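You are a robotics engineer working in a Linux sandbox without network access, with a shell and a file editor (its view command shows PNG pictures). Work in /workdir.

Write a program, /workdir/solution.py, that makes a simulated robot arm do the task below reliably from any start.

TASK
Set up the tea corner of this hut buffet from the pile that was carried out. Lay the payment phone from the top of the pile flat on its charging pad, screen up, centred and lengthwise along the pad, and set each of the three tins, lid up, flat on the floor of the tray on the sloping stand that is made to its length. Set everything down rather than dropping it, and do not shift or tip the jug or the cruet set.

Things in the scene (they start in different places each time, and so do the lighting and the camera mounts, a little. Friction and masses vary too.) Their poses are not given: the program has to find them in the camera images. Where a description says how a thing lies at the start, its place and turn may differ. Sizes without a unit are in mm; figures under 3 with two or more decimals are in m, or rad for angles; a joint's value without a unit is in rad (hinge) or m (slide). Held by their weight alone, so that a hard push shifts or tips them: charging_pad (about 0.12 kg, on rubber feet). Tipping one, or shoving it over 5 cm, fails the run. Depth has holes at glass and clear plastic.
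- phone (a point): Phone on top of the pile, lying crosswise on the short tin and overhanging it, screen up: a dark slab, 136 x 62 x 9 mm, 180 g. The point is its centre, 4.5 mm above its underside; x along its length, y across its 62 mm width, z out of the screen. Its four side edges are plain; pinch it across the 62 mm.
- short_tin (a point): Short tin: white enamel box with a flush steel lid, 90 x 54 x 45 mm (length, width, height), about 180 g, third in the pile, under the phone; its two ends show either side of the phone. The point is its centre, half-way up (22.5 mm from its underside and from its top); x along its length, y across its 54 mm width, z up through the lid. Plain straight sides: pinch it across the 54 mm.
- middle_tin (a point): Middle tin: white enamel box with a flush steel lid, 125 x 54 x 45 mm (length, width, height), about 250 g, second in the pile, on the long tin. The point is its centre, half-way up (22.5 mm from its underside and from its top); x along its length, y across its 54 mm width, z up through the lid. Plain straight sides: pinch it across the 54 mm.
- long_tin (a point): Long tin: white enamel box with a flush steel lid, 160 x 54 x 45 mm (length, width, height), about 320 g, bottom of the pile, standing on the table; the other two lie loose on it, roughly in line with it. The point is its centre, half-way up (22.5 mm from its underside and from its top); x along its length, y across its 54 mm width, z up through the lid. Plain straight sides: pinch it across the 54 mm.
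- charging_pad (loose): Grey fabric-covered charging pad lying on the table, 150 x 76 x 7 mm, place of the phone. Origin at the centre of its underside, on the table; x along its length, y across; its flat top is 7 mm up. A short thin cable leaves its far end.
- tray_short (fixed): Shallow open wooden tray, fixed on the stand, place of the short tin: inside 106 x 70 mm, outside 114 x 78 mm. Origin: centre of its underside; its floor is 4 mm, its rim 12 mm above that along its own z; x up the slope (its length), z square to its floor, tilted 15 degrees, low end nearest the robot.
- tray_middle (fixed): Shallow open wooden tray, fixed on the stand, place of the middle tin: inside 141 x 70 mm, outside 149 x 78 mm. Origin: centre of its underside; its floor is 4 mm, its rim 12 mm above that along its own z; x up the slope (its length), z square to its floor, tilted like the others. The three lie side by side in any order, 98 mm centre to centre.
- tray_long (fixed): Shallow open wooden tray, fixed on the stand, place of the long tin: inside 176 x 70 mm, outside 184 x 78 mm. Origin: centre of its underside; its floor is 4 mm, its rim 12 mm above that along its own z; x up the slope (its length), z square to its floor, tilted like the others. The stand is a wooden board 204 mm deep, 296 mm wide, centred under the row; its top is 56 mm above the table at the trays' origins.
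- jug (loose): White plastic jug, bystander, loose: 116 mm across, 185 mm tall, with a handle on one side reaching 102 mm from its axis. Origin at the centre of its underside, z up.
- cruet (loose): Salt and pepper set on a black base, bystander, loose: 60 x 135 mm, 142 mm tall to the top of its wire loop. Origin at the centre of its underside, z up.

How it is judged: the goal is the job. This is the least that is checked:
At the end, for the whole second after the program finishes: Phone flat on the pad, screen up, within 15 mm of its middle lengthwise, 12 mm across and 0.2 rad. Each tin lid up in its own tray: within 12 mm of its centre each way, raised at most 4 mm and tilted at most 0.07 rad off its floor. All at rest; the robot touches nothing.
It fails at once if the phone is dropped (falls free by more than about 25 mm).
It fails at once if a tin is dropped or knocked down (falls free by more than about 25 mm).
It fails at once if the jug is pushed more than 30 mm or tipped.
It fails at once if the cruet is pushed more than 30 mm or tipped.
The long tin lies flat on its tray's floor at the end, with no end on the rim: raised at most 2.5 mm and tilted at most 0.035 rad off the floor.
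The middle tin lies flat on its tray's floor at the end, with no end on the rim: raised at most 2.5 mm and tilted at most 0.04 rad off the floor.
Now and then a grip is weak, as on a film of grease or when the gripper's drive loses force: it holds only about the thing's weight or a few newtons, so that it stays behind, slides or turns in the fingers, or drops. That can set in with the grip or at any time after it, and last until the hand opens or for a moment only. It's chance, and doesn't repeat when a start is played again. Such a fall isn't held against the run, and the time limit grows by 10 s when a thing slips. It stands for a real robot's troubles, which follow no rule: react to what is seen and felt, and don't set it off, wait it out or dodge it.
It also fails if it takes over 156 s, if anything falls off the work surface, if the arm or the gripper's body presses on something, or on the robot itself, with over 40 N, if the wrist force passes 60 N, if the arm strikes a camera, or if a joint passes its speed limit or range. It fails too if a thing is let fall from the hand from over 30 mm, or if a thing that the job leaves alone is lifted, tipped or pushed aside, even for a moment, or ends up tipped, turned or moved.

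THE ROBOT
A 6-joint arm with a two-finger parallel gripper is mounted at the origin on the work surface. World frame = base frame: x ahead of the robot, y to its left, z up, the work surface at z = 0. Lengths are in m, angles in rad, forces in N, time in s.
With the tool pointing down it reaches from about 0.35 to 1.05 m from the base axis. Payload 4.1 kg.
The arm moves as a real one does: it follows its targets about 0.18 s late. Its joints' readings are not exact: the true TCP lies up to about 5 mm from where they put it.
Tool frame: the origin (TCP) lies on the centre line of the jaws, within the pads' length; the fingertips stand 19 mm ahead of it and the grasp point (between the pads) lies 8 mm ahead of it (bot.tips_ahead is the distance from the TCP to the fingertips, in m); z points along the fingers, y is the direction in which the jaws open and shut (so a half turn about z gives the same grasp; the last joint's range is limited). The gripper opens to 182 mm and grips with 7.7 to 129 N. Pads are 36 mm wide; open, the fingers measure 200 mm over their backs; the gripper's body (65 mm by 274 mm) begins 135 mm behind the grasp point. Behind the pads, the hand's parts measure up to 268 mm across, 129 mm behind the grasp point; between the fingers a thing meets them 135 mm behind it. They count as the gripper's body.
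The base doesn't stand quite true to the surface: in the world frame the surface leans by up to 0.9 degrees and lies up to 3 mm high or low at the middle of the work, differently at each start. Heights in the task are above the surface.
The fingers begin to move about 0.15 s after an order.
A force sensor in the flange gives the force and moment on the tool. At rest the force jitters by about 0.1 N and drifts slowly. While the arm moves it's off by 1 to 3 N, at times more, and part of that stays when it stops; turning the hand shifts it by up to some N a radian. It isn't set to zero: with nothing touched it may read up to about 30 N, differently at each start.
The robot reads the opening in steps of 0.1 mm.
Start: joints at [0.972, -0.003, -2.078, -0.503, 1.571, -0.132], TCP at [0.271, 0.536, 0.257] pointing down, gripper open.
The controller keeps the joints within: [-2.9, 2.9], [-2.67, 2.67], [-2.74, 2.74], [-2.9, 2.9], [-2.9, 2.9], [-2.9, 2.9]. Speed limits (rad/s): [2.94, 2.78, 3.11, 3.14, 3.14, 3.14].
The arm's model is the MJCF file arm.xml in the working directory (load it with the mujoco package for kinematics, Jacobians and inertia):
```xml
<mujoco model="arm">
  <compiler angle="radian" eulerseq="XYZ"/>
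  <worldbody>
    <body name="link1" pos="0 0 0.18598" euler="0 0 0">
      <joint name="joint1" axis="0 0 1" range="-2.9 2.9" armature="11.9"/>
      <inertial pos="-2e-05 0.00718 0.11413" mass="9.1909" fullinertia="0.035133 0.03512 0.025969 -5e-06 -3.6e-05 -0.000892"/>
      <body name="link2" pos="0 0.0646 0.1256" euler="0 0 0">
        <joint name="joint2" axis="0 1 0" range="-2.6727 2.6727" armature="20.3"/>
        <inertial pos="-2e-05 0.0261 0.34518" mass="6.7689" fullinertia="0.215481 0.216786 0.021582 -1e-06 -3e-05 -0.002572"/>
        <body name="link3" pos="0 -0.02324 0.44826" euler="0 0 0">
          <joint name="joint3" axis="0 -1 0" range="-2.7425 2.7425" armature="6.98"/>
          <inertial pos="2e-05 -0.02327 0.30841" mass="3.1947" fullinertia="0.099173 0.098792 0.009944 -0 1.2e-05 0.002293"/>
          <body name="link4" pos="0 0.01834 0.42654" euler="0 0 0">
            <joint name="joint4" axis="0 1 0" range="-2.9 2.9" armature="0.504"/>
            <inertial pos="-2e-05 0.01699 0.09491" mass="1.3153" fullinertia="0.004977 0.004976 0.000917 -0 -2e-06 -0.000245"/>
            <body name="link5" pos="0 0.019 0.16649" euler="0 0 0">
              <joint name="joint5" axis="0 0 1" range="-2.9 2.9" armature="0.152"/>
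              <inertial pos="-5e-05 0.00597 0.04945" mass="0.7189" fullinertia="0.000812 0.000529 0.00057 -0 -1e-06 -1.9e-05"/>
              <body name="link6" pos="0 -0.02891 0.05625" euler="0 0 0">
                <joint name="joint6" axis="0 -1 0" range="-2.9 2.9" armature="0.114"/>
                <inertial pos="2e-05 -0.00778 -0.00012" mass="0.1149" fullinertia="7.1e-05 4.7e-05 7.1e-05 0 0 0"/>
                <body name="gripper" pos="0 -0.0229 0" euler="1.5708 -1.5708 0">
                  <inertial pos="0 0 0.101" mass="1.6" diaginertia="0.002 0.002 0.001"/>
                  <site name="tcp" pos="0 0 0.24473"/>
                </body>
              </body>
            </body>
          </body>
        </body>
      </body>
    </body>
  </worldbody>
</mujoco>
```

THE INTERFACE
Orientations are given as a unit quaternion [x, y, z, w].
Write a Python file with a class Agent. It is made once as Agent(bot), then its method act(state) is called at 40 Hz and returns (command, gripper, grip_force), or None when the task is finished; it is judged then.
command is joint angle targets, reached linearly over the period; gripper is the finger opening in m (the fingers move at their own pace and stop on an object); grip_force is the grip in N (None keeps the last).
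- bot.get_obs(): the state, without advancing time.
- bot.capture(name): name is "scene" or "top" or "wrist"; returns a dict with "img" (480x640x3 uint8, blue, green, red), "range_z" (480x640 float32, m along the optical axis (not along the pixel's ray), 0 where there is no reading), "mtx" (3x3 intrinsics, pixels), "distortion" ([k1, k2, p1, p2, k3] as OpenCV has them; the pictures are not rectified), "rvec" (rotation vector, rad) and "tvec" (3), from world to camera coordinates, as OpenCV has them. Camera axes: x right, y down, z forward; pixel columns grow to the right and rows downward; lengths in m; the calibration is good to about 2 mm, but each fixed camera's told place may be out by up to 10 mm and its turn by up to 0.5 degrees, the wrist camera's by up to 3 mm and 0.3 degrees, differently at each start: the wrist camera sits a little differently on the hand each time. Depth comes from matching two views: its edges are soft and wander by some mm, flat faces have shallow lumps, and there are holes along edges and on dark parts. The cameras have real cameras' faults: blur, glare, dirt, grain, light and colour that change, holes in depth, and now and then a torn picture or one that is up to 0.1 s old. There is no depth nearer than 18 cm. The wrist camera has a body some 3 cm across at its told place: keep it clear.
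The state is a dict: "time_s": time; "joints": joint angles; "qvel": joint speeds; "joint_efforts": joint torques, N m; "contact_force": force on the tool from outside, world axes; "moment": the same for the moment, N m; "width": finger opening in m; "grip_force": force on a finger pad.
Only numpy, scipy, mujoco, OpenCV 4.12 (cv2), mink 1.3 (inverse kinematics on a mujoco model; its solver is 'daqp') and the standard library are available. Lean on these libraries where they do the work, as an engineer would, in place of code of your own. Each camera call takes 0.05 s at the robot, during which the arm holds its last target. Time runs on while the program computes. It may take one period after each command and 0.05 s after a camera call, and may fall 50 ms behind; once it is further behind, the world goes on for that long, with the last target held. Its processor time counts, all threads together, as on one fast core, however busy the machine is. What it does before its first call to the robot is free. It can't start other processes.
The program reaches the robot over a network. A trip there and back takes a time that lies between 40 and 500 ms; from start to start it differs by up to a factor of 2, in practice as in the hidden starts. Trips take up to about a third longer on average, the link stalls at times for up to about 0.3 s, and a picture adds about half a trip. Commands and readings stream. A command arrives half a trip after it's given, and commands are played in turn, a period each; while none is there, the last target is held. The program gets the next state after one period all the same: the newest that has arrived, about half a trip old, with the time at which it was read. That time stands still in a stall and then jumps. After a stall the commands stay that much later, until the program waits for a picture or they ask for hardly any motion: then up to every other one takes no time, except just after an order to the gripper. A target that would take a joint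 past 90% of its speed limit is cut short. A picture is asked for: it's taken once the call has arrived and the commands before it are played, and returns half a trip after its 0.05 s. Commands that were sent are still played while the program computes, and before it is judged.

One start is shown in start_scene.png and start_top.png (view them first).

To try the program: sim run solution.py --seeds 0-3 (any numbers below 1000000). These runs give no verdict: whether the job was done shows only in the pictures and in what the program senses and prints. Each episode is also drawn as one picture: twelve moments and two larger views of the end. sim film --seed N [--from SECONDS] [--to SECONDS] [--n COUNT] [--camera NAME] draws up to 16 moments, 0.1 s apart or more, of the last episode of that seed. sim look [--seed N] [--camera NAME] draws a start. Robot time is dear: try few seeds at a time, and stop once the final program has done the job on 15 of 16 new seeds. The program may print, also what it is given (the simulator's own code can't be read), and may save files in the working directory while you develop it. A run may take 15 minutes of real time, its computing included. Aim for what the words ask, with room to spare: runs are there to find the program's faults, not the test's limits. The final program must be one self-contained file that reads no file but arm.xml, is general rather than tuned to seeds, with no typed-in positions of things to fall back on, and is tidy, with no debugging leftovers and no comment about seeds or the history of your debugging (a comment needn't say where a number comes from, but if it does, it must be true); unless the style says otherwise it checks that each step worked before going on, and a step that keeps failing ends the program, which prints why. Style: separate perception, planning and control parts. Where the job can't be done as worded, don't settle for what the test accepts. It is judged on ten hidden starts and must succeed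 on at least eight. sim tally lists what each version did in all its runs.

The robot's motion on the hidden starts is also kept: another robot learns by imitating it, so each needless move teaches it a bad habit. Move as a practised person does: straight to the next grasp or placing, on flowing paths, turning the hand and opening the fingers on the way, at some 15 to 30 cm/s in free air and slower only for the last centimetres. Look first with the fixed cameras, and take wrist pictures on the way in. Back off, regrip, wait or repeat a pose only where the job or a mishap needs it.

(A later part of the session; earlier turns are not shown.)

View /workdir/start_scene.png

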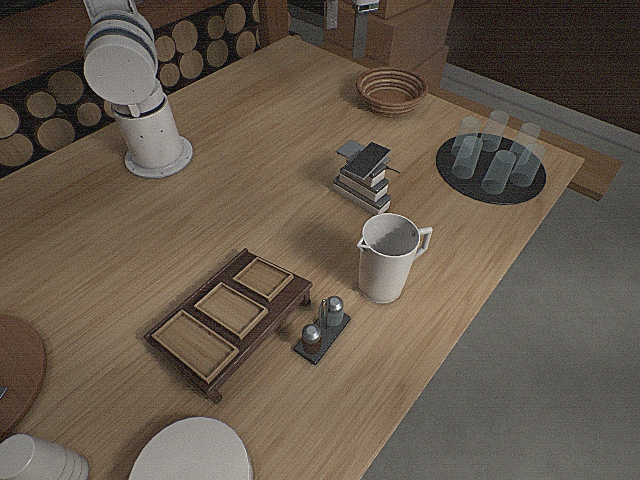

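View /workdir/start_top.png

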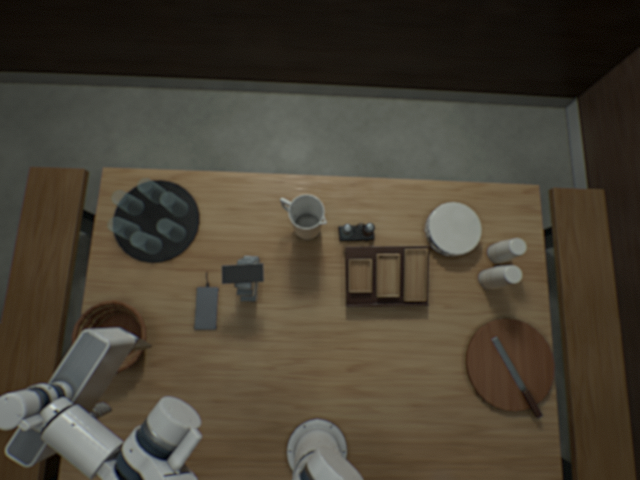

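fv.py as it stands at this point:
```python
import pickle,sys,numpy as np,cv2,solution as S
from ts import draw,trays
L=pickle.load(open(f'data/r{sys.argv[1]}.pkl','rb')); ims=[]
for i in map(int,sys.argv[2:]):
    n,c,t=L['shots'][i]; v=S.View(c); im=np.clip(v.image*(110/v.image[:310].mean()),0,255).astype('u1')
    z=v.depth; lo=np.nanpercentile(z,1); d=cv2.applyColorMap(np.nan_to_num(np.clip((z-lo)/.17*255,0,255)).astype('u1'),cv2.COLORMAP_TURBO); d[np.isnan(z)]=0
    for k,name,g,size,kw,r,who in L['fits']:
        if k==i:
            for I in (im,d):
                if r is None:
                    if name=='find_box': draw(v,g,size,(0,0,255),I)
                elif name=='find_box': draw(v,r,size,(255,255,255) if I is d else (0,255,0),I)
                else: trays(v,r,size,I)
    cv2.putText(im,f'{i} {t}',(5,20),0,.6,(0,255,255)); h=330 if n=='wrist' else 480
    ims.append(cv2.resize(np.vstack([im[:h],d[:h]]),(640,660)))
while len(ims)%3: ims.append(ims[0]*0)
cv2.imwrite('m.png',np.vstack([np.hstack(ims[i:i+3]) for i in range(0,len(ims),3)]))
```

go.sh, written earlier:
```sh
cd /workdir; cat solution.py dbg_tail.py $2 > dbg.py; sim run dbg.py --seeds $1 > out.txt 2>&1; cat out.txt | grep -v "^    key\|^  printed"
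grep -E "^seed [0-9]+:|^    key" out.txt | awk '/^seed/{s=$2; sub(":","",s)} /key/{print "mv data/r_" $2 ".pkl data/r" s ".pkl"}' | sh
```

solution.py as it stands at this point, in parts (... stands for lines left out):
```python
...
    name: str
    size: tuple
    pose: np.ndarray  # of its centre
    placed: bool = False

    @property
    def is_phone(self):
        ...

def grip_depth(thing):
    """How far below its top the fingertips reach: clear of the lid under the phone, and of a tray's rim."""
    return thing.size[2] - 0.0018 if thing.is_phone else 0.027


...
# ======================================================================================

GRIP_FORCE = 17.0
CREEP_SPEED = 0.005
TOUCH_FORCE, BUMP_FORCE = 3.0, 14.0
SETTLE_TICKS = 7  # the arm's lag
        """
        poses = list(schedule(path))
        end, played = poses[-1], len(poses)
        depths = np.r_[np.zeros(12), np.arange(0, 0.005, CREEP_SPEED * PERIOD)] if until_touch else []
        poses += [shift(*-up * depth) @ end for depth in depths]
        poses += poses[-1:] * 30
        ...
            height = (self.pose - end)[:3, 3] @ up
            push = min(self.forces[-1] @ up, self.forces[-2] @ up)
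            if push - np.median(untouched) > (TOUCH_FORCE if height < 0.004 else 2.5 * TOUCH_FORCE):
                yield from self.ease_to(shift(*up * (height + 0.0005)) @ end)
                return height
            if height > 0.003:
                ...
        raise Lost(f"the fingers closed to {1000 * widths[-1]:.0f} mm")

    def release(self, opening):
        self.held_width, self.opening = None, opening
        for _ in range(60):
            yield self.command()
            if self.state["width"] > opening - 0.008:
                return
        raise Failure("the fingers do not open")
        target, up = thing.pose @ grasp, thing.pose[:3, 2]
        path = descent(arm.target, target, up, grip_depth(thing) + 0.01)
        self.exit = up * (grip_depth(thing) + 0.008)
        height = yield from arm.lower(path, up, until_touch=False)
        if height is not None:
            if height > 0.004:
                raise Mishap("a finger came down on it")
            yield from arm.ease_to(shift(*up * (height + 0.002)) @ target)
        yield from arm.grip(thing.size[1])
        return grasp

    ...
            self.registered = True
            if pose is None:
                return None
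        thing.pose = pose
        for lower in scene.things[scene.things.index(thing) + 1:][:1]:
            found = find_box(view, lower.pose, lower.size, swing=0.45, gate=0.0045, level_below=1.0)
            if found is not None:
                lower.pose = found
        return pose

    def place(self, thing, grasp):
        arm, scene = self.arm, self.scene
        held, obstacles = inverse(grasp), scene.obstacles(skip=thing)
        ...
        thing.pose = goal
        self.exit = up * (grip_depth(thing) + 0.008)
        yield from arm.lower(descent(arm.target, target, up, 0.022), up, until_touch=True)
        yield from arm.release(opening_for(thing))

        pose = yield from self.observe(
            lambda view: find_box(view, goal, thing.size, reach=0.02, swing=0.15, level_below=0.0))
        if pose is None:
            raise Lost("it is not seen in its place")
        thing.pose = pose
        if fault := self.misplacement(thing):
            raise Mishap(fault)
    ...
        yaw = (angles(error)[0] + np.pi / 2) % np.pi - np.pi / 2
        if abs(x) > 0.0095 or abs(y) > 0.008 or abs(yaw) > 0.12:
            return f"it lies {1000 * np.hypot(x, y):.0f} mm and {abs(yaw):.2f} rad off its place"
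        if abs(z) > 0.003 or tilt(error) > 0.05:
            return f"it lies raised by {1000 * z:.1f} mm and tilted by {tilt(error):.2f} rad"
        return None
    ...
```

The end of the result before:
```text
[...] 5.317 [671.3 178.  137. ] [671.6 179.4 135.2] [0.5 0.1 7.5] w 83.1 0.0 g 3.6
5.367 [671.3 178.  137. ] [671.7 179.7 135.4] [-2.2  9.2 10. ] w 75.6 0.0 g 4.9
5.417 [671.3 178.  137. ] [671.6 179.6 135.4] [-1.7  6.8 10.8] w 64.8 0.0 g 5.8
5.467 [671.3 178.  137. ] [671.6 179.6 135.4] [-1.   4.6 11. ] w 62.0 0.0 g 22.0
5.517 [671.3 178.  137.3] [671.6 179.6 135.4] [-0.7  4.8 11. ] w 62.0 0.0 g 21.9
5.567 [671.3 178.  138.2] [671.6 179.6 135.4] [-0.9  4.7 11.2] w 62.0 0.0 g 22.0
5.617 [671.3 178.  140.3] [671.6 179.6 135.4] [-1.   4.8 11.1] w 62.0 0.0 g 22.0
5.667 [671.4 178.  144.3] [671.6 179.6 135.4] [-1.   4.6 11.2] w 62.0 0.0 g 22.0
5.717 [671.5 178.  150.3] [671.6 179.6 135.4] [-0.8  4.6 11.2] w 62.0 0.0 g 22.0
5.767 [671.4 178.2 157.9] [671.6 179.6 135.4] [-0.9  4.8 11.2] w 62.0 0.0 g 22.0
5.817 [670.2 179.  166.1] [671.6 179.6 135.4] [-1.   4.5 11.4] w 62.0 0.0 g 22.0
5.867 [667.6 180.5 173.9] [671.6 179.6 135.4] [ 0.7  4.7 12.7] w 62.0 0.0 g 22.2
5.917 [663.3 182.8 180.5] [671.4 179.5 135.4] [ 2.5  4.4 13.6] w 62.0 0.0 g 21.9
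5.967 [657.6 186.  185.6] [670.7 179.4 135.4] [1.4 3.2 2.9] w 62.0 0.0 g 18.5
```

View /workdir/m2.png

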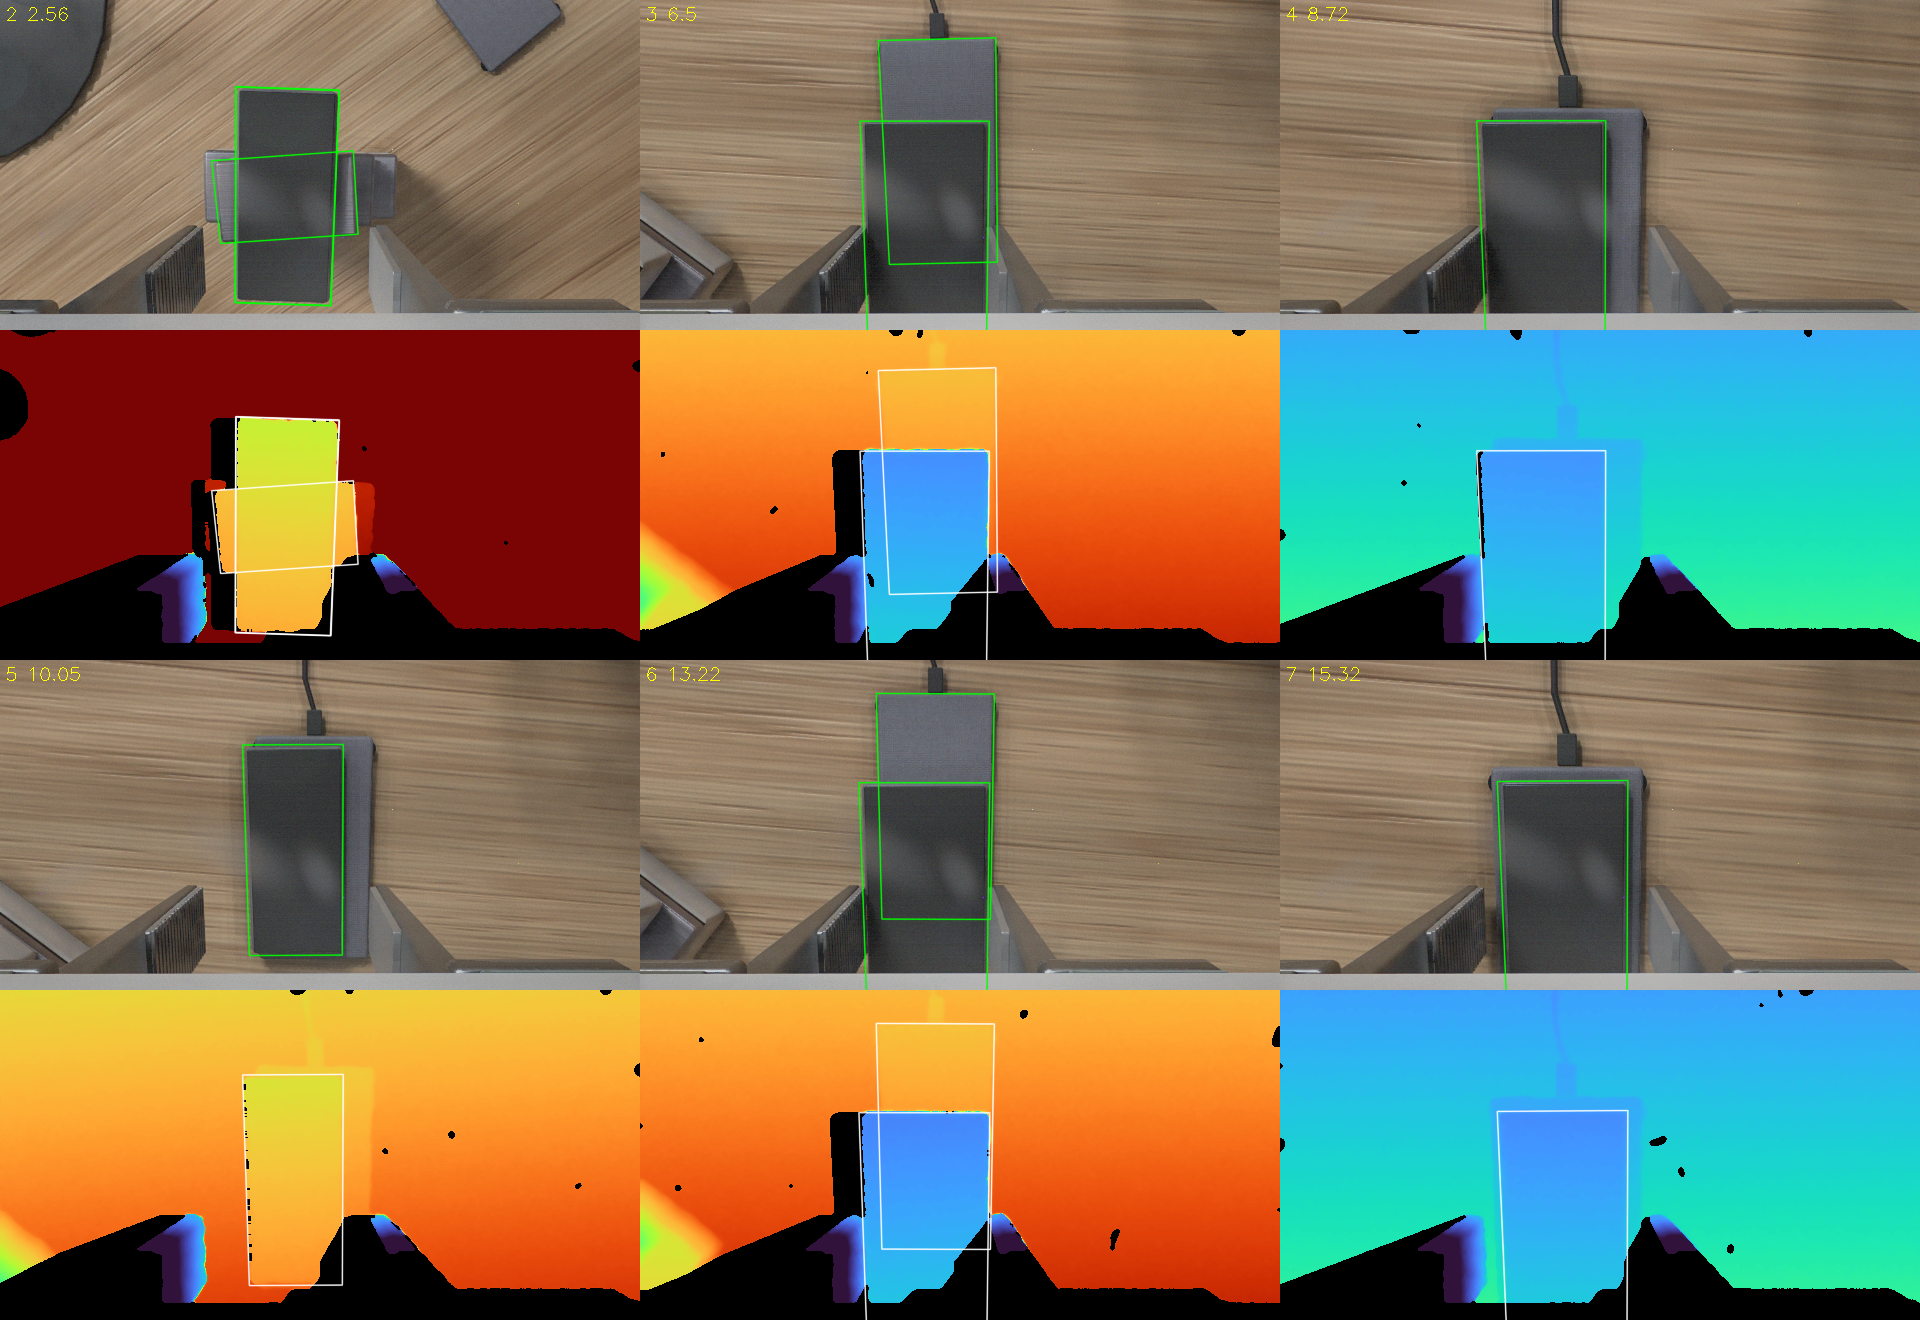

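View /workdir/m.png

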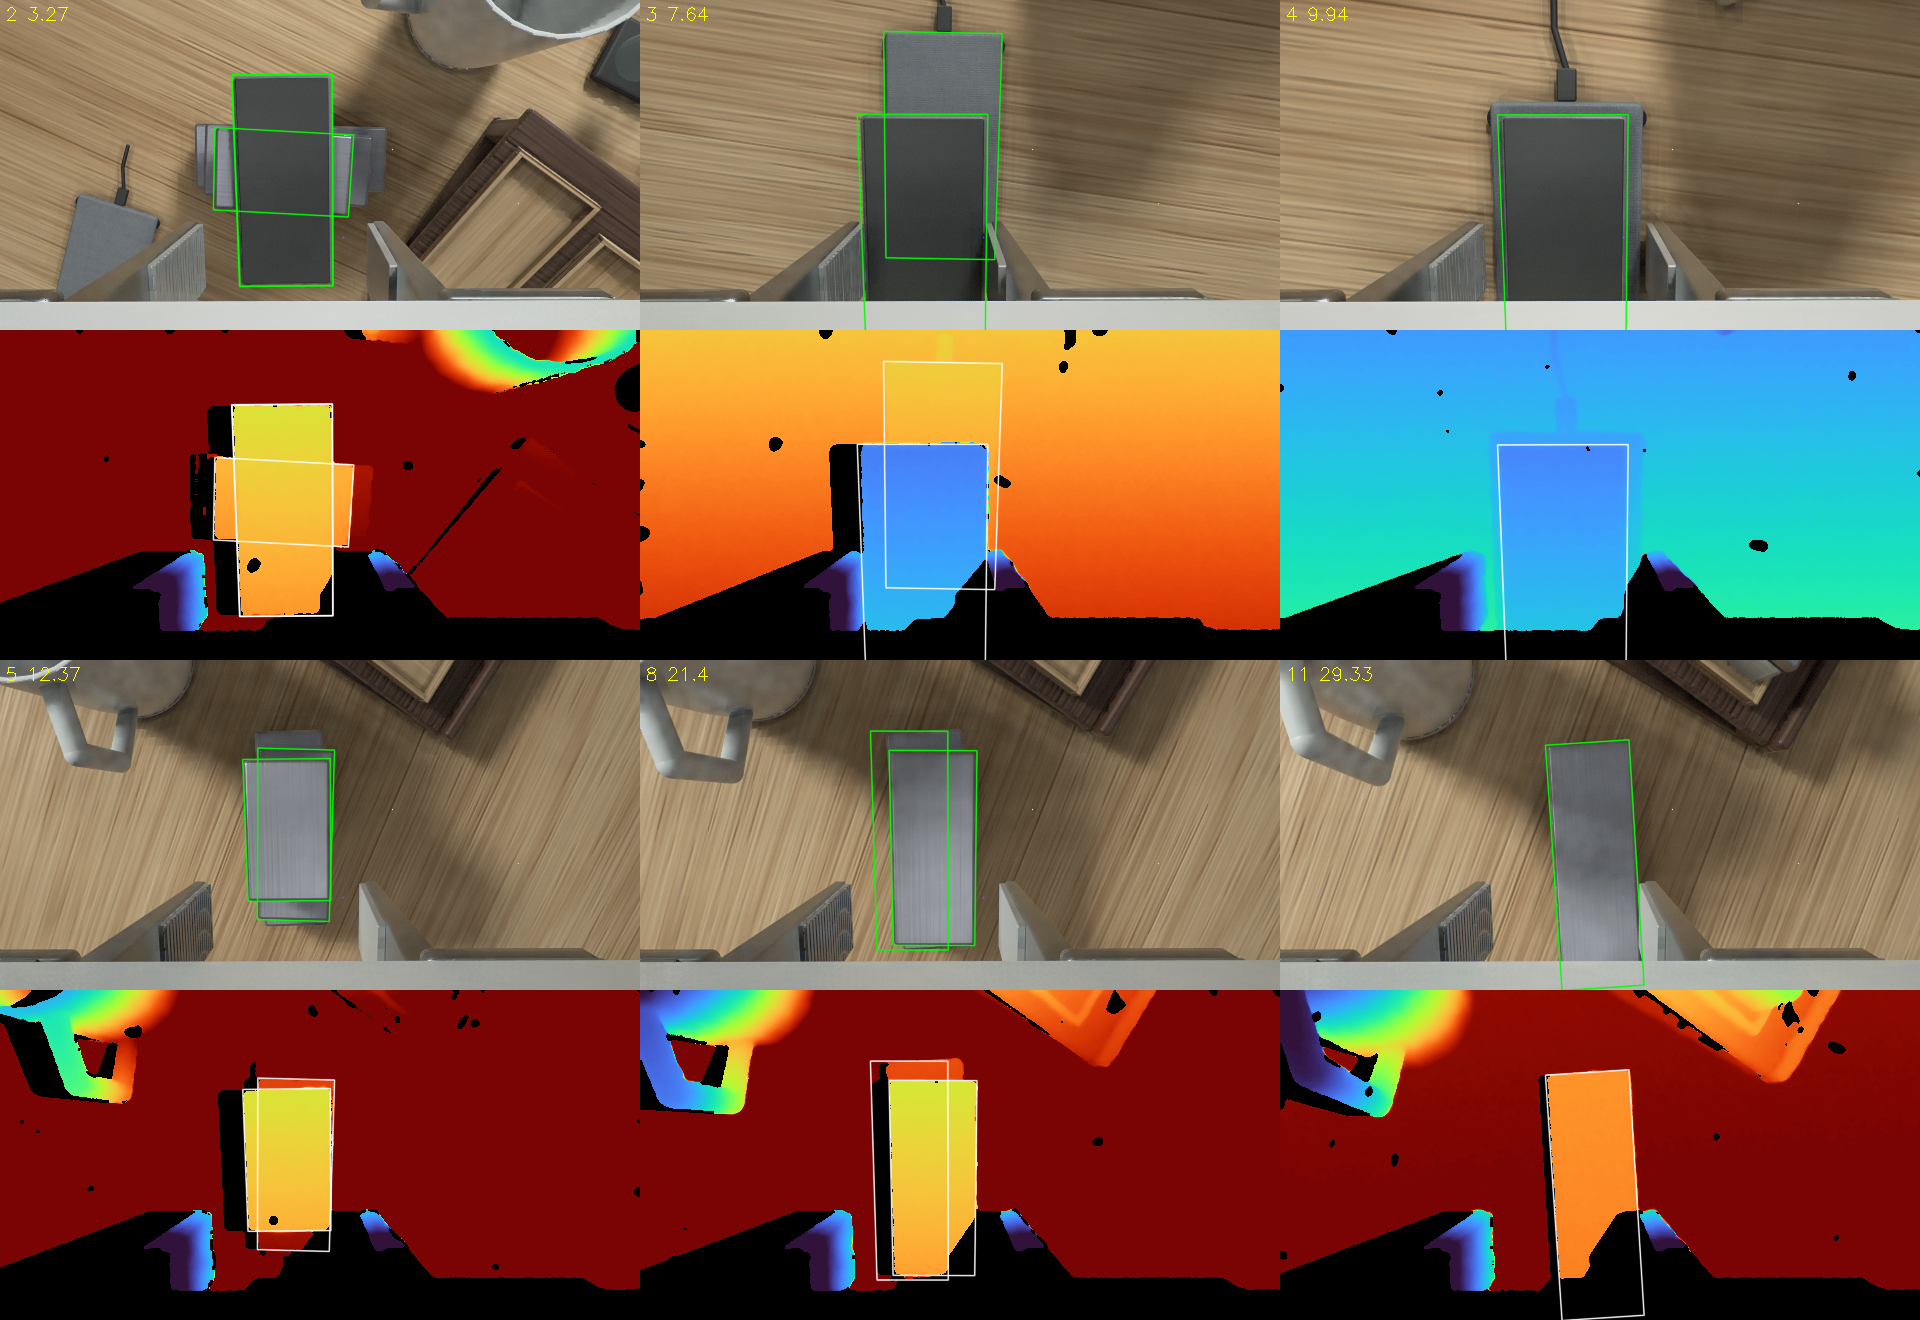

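```bash
cd /workdir; python - <<'E'
s=open('solution.py').read()
def rep(a,b):
    global s
    assert s.count(a)==1,a
    s=s.replace(a,b)
def between(a,b,new):
    global s
    i=s.index(a); j=s.index(b,i); s=s[:i]+new+s[j:]
rep("thing.size[2] - 0.0018 if","thing.size[2] - 0.001 if")
rep("np.r_[np.zeros(12), np.arange(0, 0.005,","np.r_[np.zeros(4), np.arange(0, 0.006,")
rep("CREEP_SPEED = 0.005","CREEP_SPEED = 0.006")
between("        height = yield from arm.lower(path, up, until_touch=False)","        yield from arm.grip",'''        # The phone is so thin that the fingertips go by the feel of what it lies on.
        height = yield from arm.lower(path, up, until_touch=thing.is_phone)
        if height is not None and height > 0.0045:
            raise Mishap("a finger came down on it")
''')
rep("self.ease_to(shift(*up * (height + 0.0005)) @ end)","self.ease_to(shift(*up * (height + 0.001)) @ end)")
rep("yield from arm.release(opening_for(thing))","yield from arm.release(thing.size[1] + (0.007 if thing.is_phone else 2 * JAW_GAP))")
rep('''        self.held_width, self.opening = None, opening
        for _ in range(60):
            yield self.command()
            if self.state["width"] > opening - 0.008:''','''        loose = self.held_width + 0.004
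        self.held_width, self.opening = None, opening
        for _ in range(60):
            yield self.command()
            if self.state["width"] > loose:''')
between("        thing.pose = pose\n        for lower in","    def place(",'''        if not thing.sighted:  # the tins below lie roughly in line with it
            for lower in scene.things[scene.things.index(thing) + 1:]:
                lower.pose = pose @ inverse(thing.pose) @ lower.pose
        thing.pose, thing.sighted = pose, True
        return pose

''')
rep("    placed: bool = False\n","    sighted: bool = False  # by the wrist camera\n    placed: bool = False\n")
rep("abs(z) > 0.003 or tilt(error) > 0.05","abs(z) > 0.0035 or tilt(error) > 0.033")
open('solution.py','w').write(s)
E
cat > drop.py <<'E'

# test only: let go of things once in mid-carry
_cmd=Arm.command; DR=dict(n=0,t=0,done=set()); RNG=[None]
def cmd(s,pose=None):
    q,w,f=_cmd(s,pose)
    if RNG[0] is None: RNG[0]=np.random.default_rng(AG[0].k)
    if s.held_width is None: DR['t']=0
    else:
        th=[t for t in AG[0].task.scene.things if not t.placed][0]
        if DR['t']==0: DR['at']=RNG[0].integers(14,85) if th.name not in DR['done'] else 9999
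        DR['t']+=1
        if DR['at']<=DR['t']<DR['at']+8:
            if th.name not in DR['done']: print(now(),'DROP',th.name,s.target[:3,3]); DR['done'].add(th.name)
            w=s.held_width+.004
    return q,w,f
Arm.command=cmd
E
rm VERB; bash go.sh 7-9 drop.py
```

```text
seed 7: ran (9.23 s, 0.11 s of it while the program computed)
  peaks (forces smoothed over 0.04 s; joint_speed as a share of its limit): {'wrist_N': 11.63, 'joint_speed': 0.26}
    6.81 DROP phone [0.5564 0.3538 0.0969]
    7.44 find_box sight_goal 0.136 None None
    7.63 find_box sight_goal 0.136 None None
    7.83 find_box sight_goal 0.136 None None
    Giving up: the phone or its place cannot be made out.
seed 8: ran (45.82 s, 0.11 s of it while the program computed)
  peaks (forces smoothed over 0.04 s; joint_speed as a share of its limit): {'wrist_N': 17.27, 'joint_speed': 0.46}
    4.69 DROP phone [0.5466 0.4056 0.1599]
    phone: it slipped from the fingers
    19.7 DROP short tin [0.5466 0.3536 0.169 ]
    short tin: it slipped from the fingers
    short tin: the fingers closed to 45 mm
    short tin: the fingers closed to 45 mm
    short tin: the fingers closed to 45 mm
    short tin: the fingers closed to 45 mm
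    Giving up: short tin: the fingers closed to 45 mm.
seed 9: ran (28.97 s, 0.1 s of it while the program computed)
  peaks (forces smoothed over 0.04 s; joint_speed as a share of its limit): {'wrist_N': 40.51, 'joint_speed': 0.54}
    6.5 DROP phone [0.479  0.3453 0.119 ]
    phone: it slipped from the fingers
    20.43 DROP short tin [0.5804 0.127  0.1709]
    short tin: it slipped from the fingers
    22.7 lean [ 0.   -0.15  0.  ]
    24.61 lean [ 0.   -0.15  0.  ]
    Giving up: a pose is out of the arm's reach.
seed 7 drawn, picture: /workdir/pics/film_27_7.png
seed 8 drawn, picture: /workdir/pics/film_27_8.png
seed 9 drawn, picture: /workdir/pics/film_27_9.png
3 run
```

View /workdir/pics/film_27_8.png

View /workdir/pics/film_27_9.png

```bash
cd /workdir; python -c "
import pickle
for s in (8,9): print([(i,n,t) for i,(n,c,t) in enumerate(pickle.load(open(f'data/r{s}.pkl','rb'))['shots'])])"; python fv.py 8 3 4 7 8 9 10; cp m.png m2.png; python fv.py 9 3 4 7 8 9 9
```

View /workdir/m2.png

View /workdir/m.png

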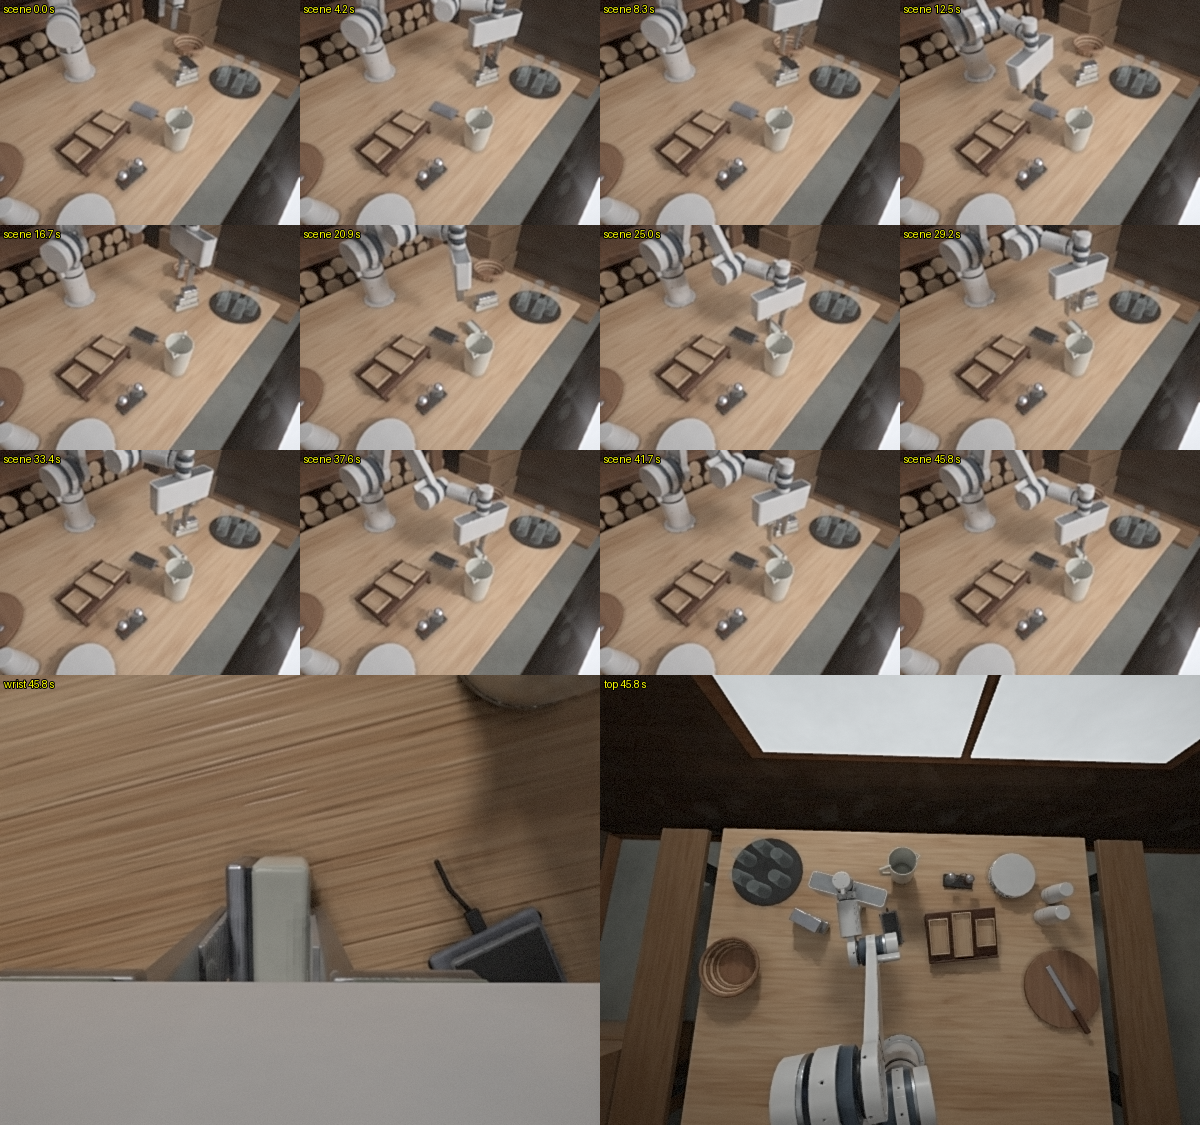

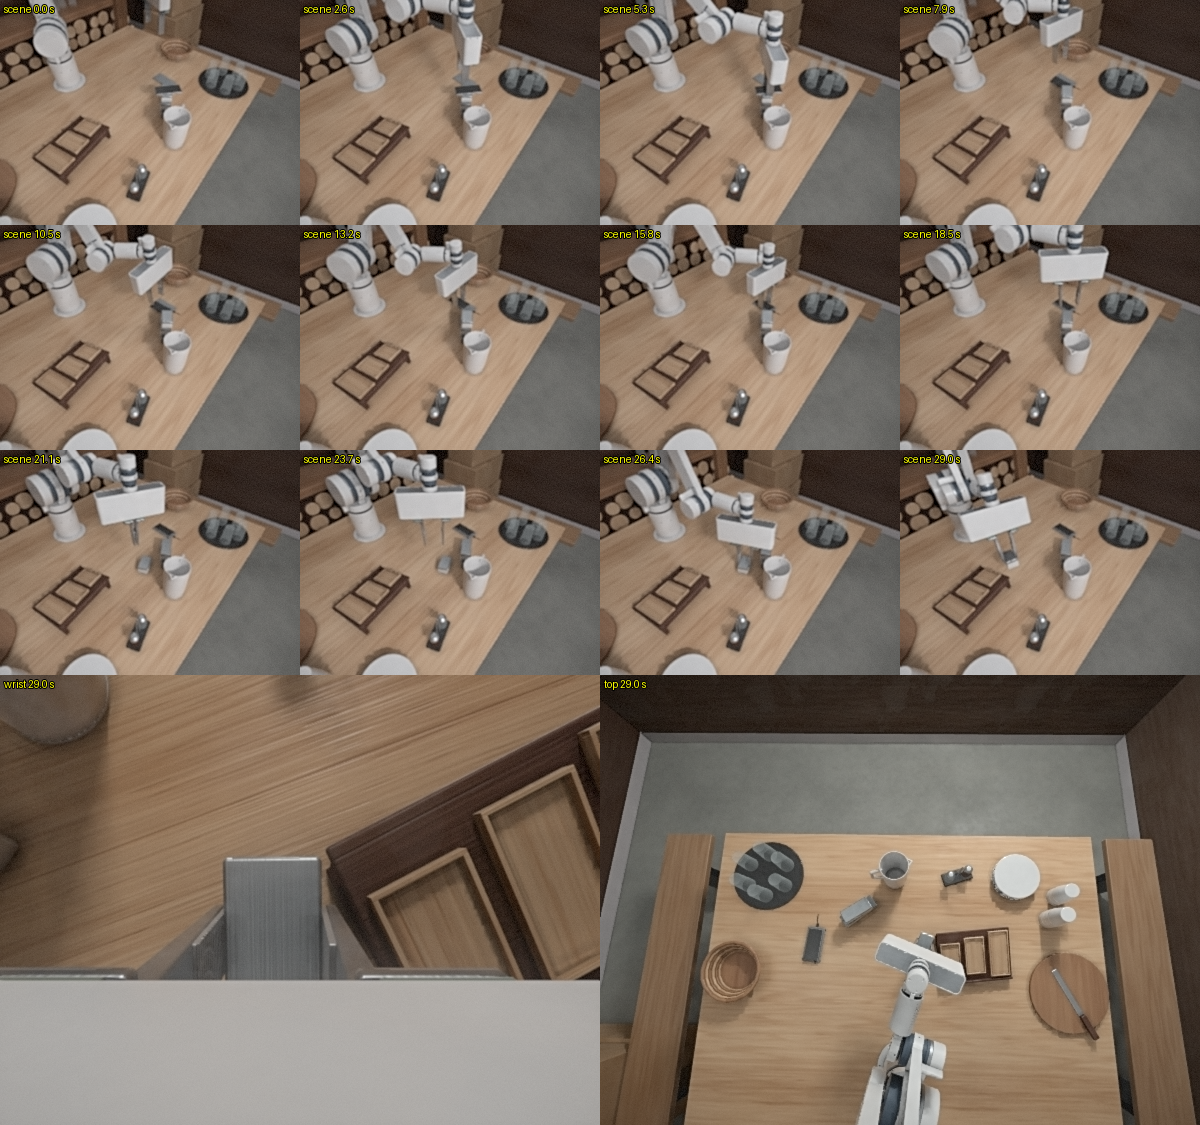

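```text
[(0, 'scene', 0.0), (1, 'top', 0.1), (2, 'wrist', 2.6), (3, 'wrist', 6.64), (4, 'wrist', 8.18), (5, 'wrist', 12.36), (6, 'wrist', 14.43), (7, 'wrist', 17.05), (8, 'wrist', 21.68), (9, 'wrist', 23.65), (10, 'wrist', 28.04), (11, 'wrist', 29.49), (12, 'wrist', 34.03), (13, 'wrist', 35.5), (14, 'wrist', 40.02), (15, 'wrist', 41.61)]
[(0, 'scene', 0.0), (1, 'top', 0.12), (2, 'wrist', 3.02), (3, 'wrist', 8.7), (4, 'wrist', 10.4), (5, 'wrist', 13.89), (6, 'wrist', 15.65), (7, 'wrist', 17.85), (8, 'wrist', 22.45), (9, 'wrist', 24.45)]
```

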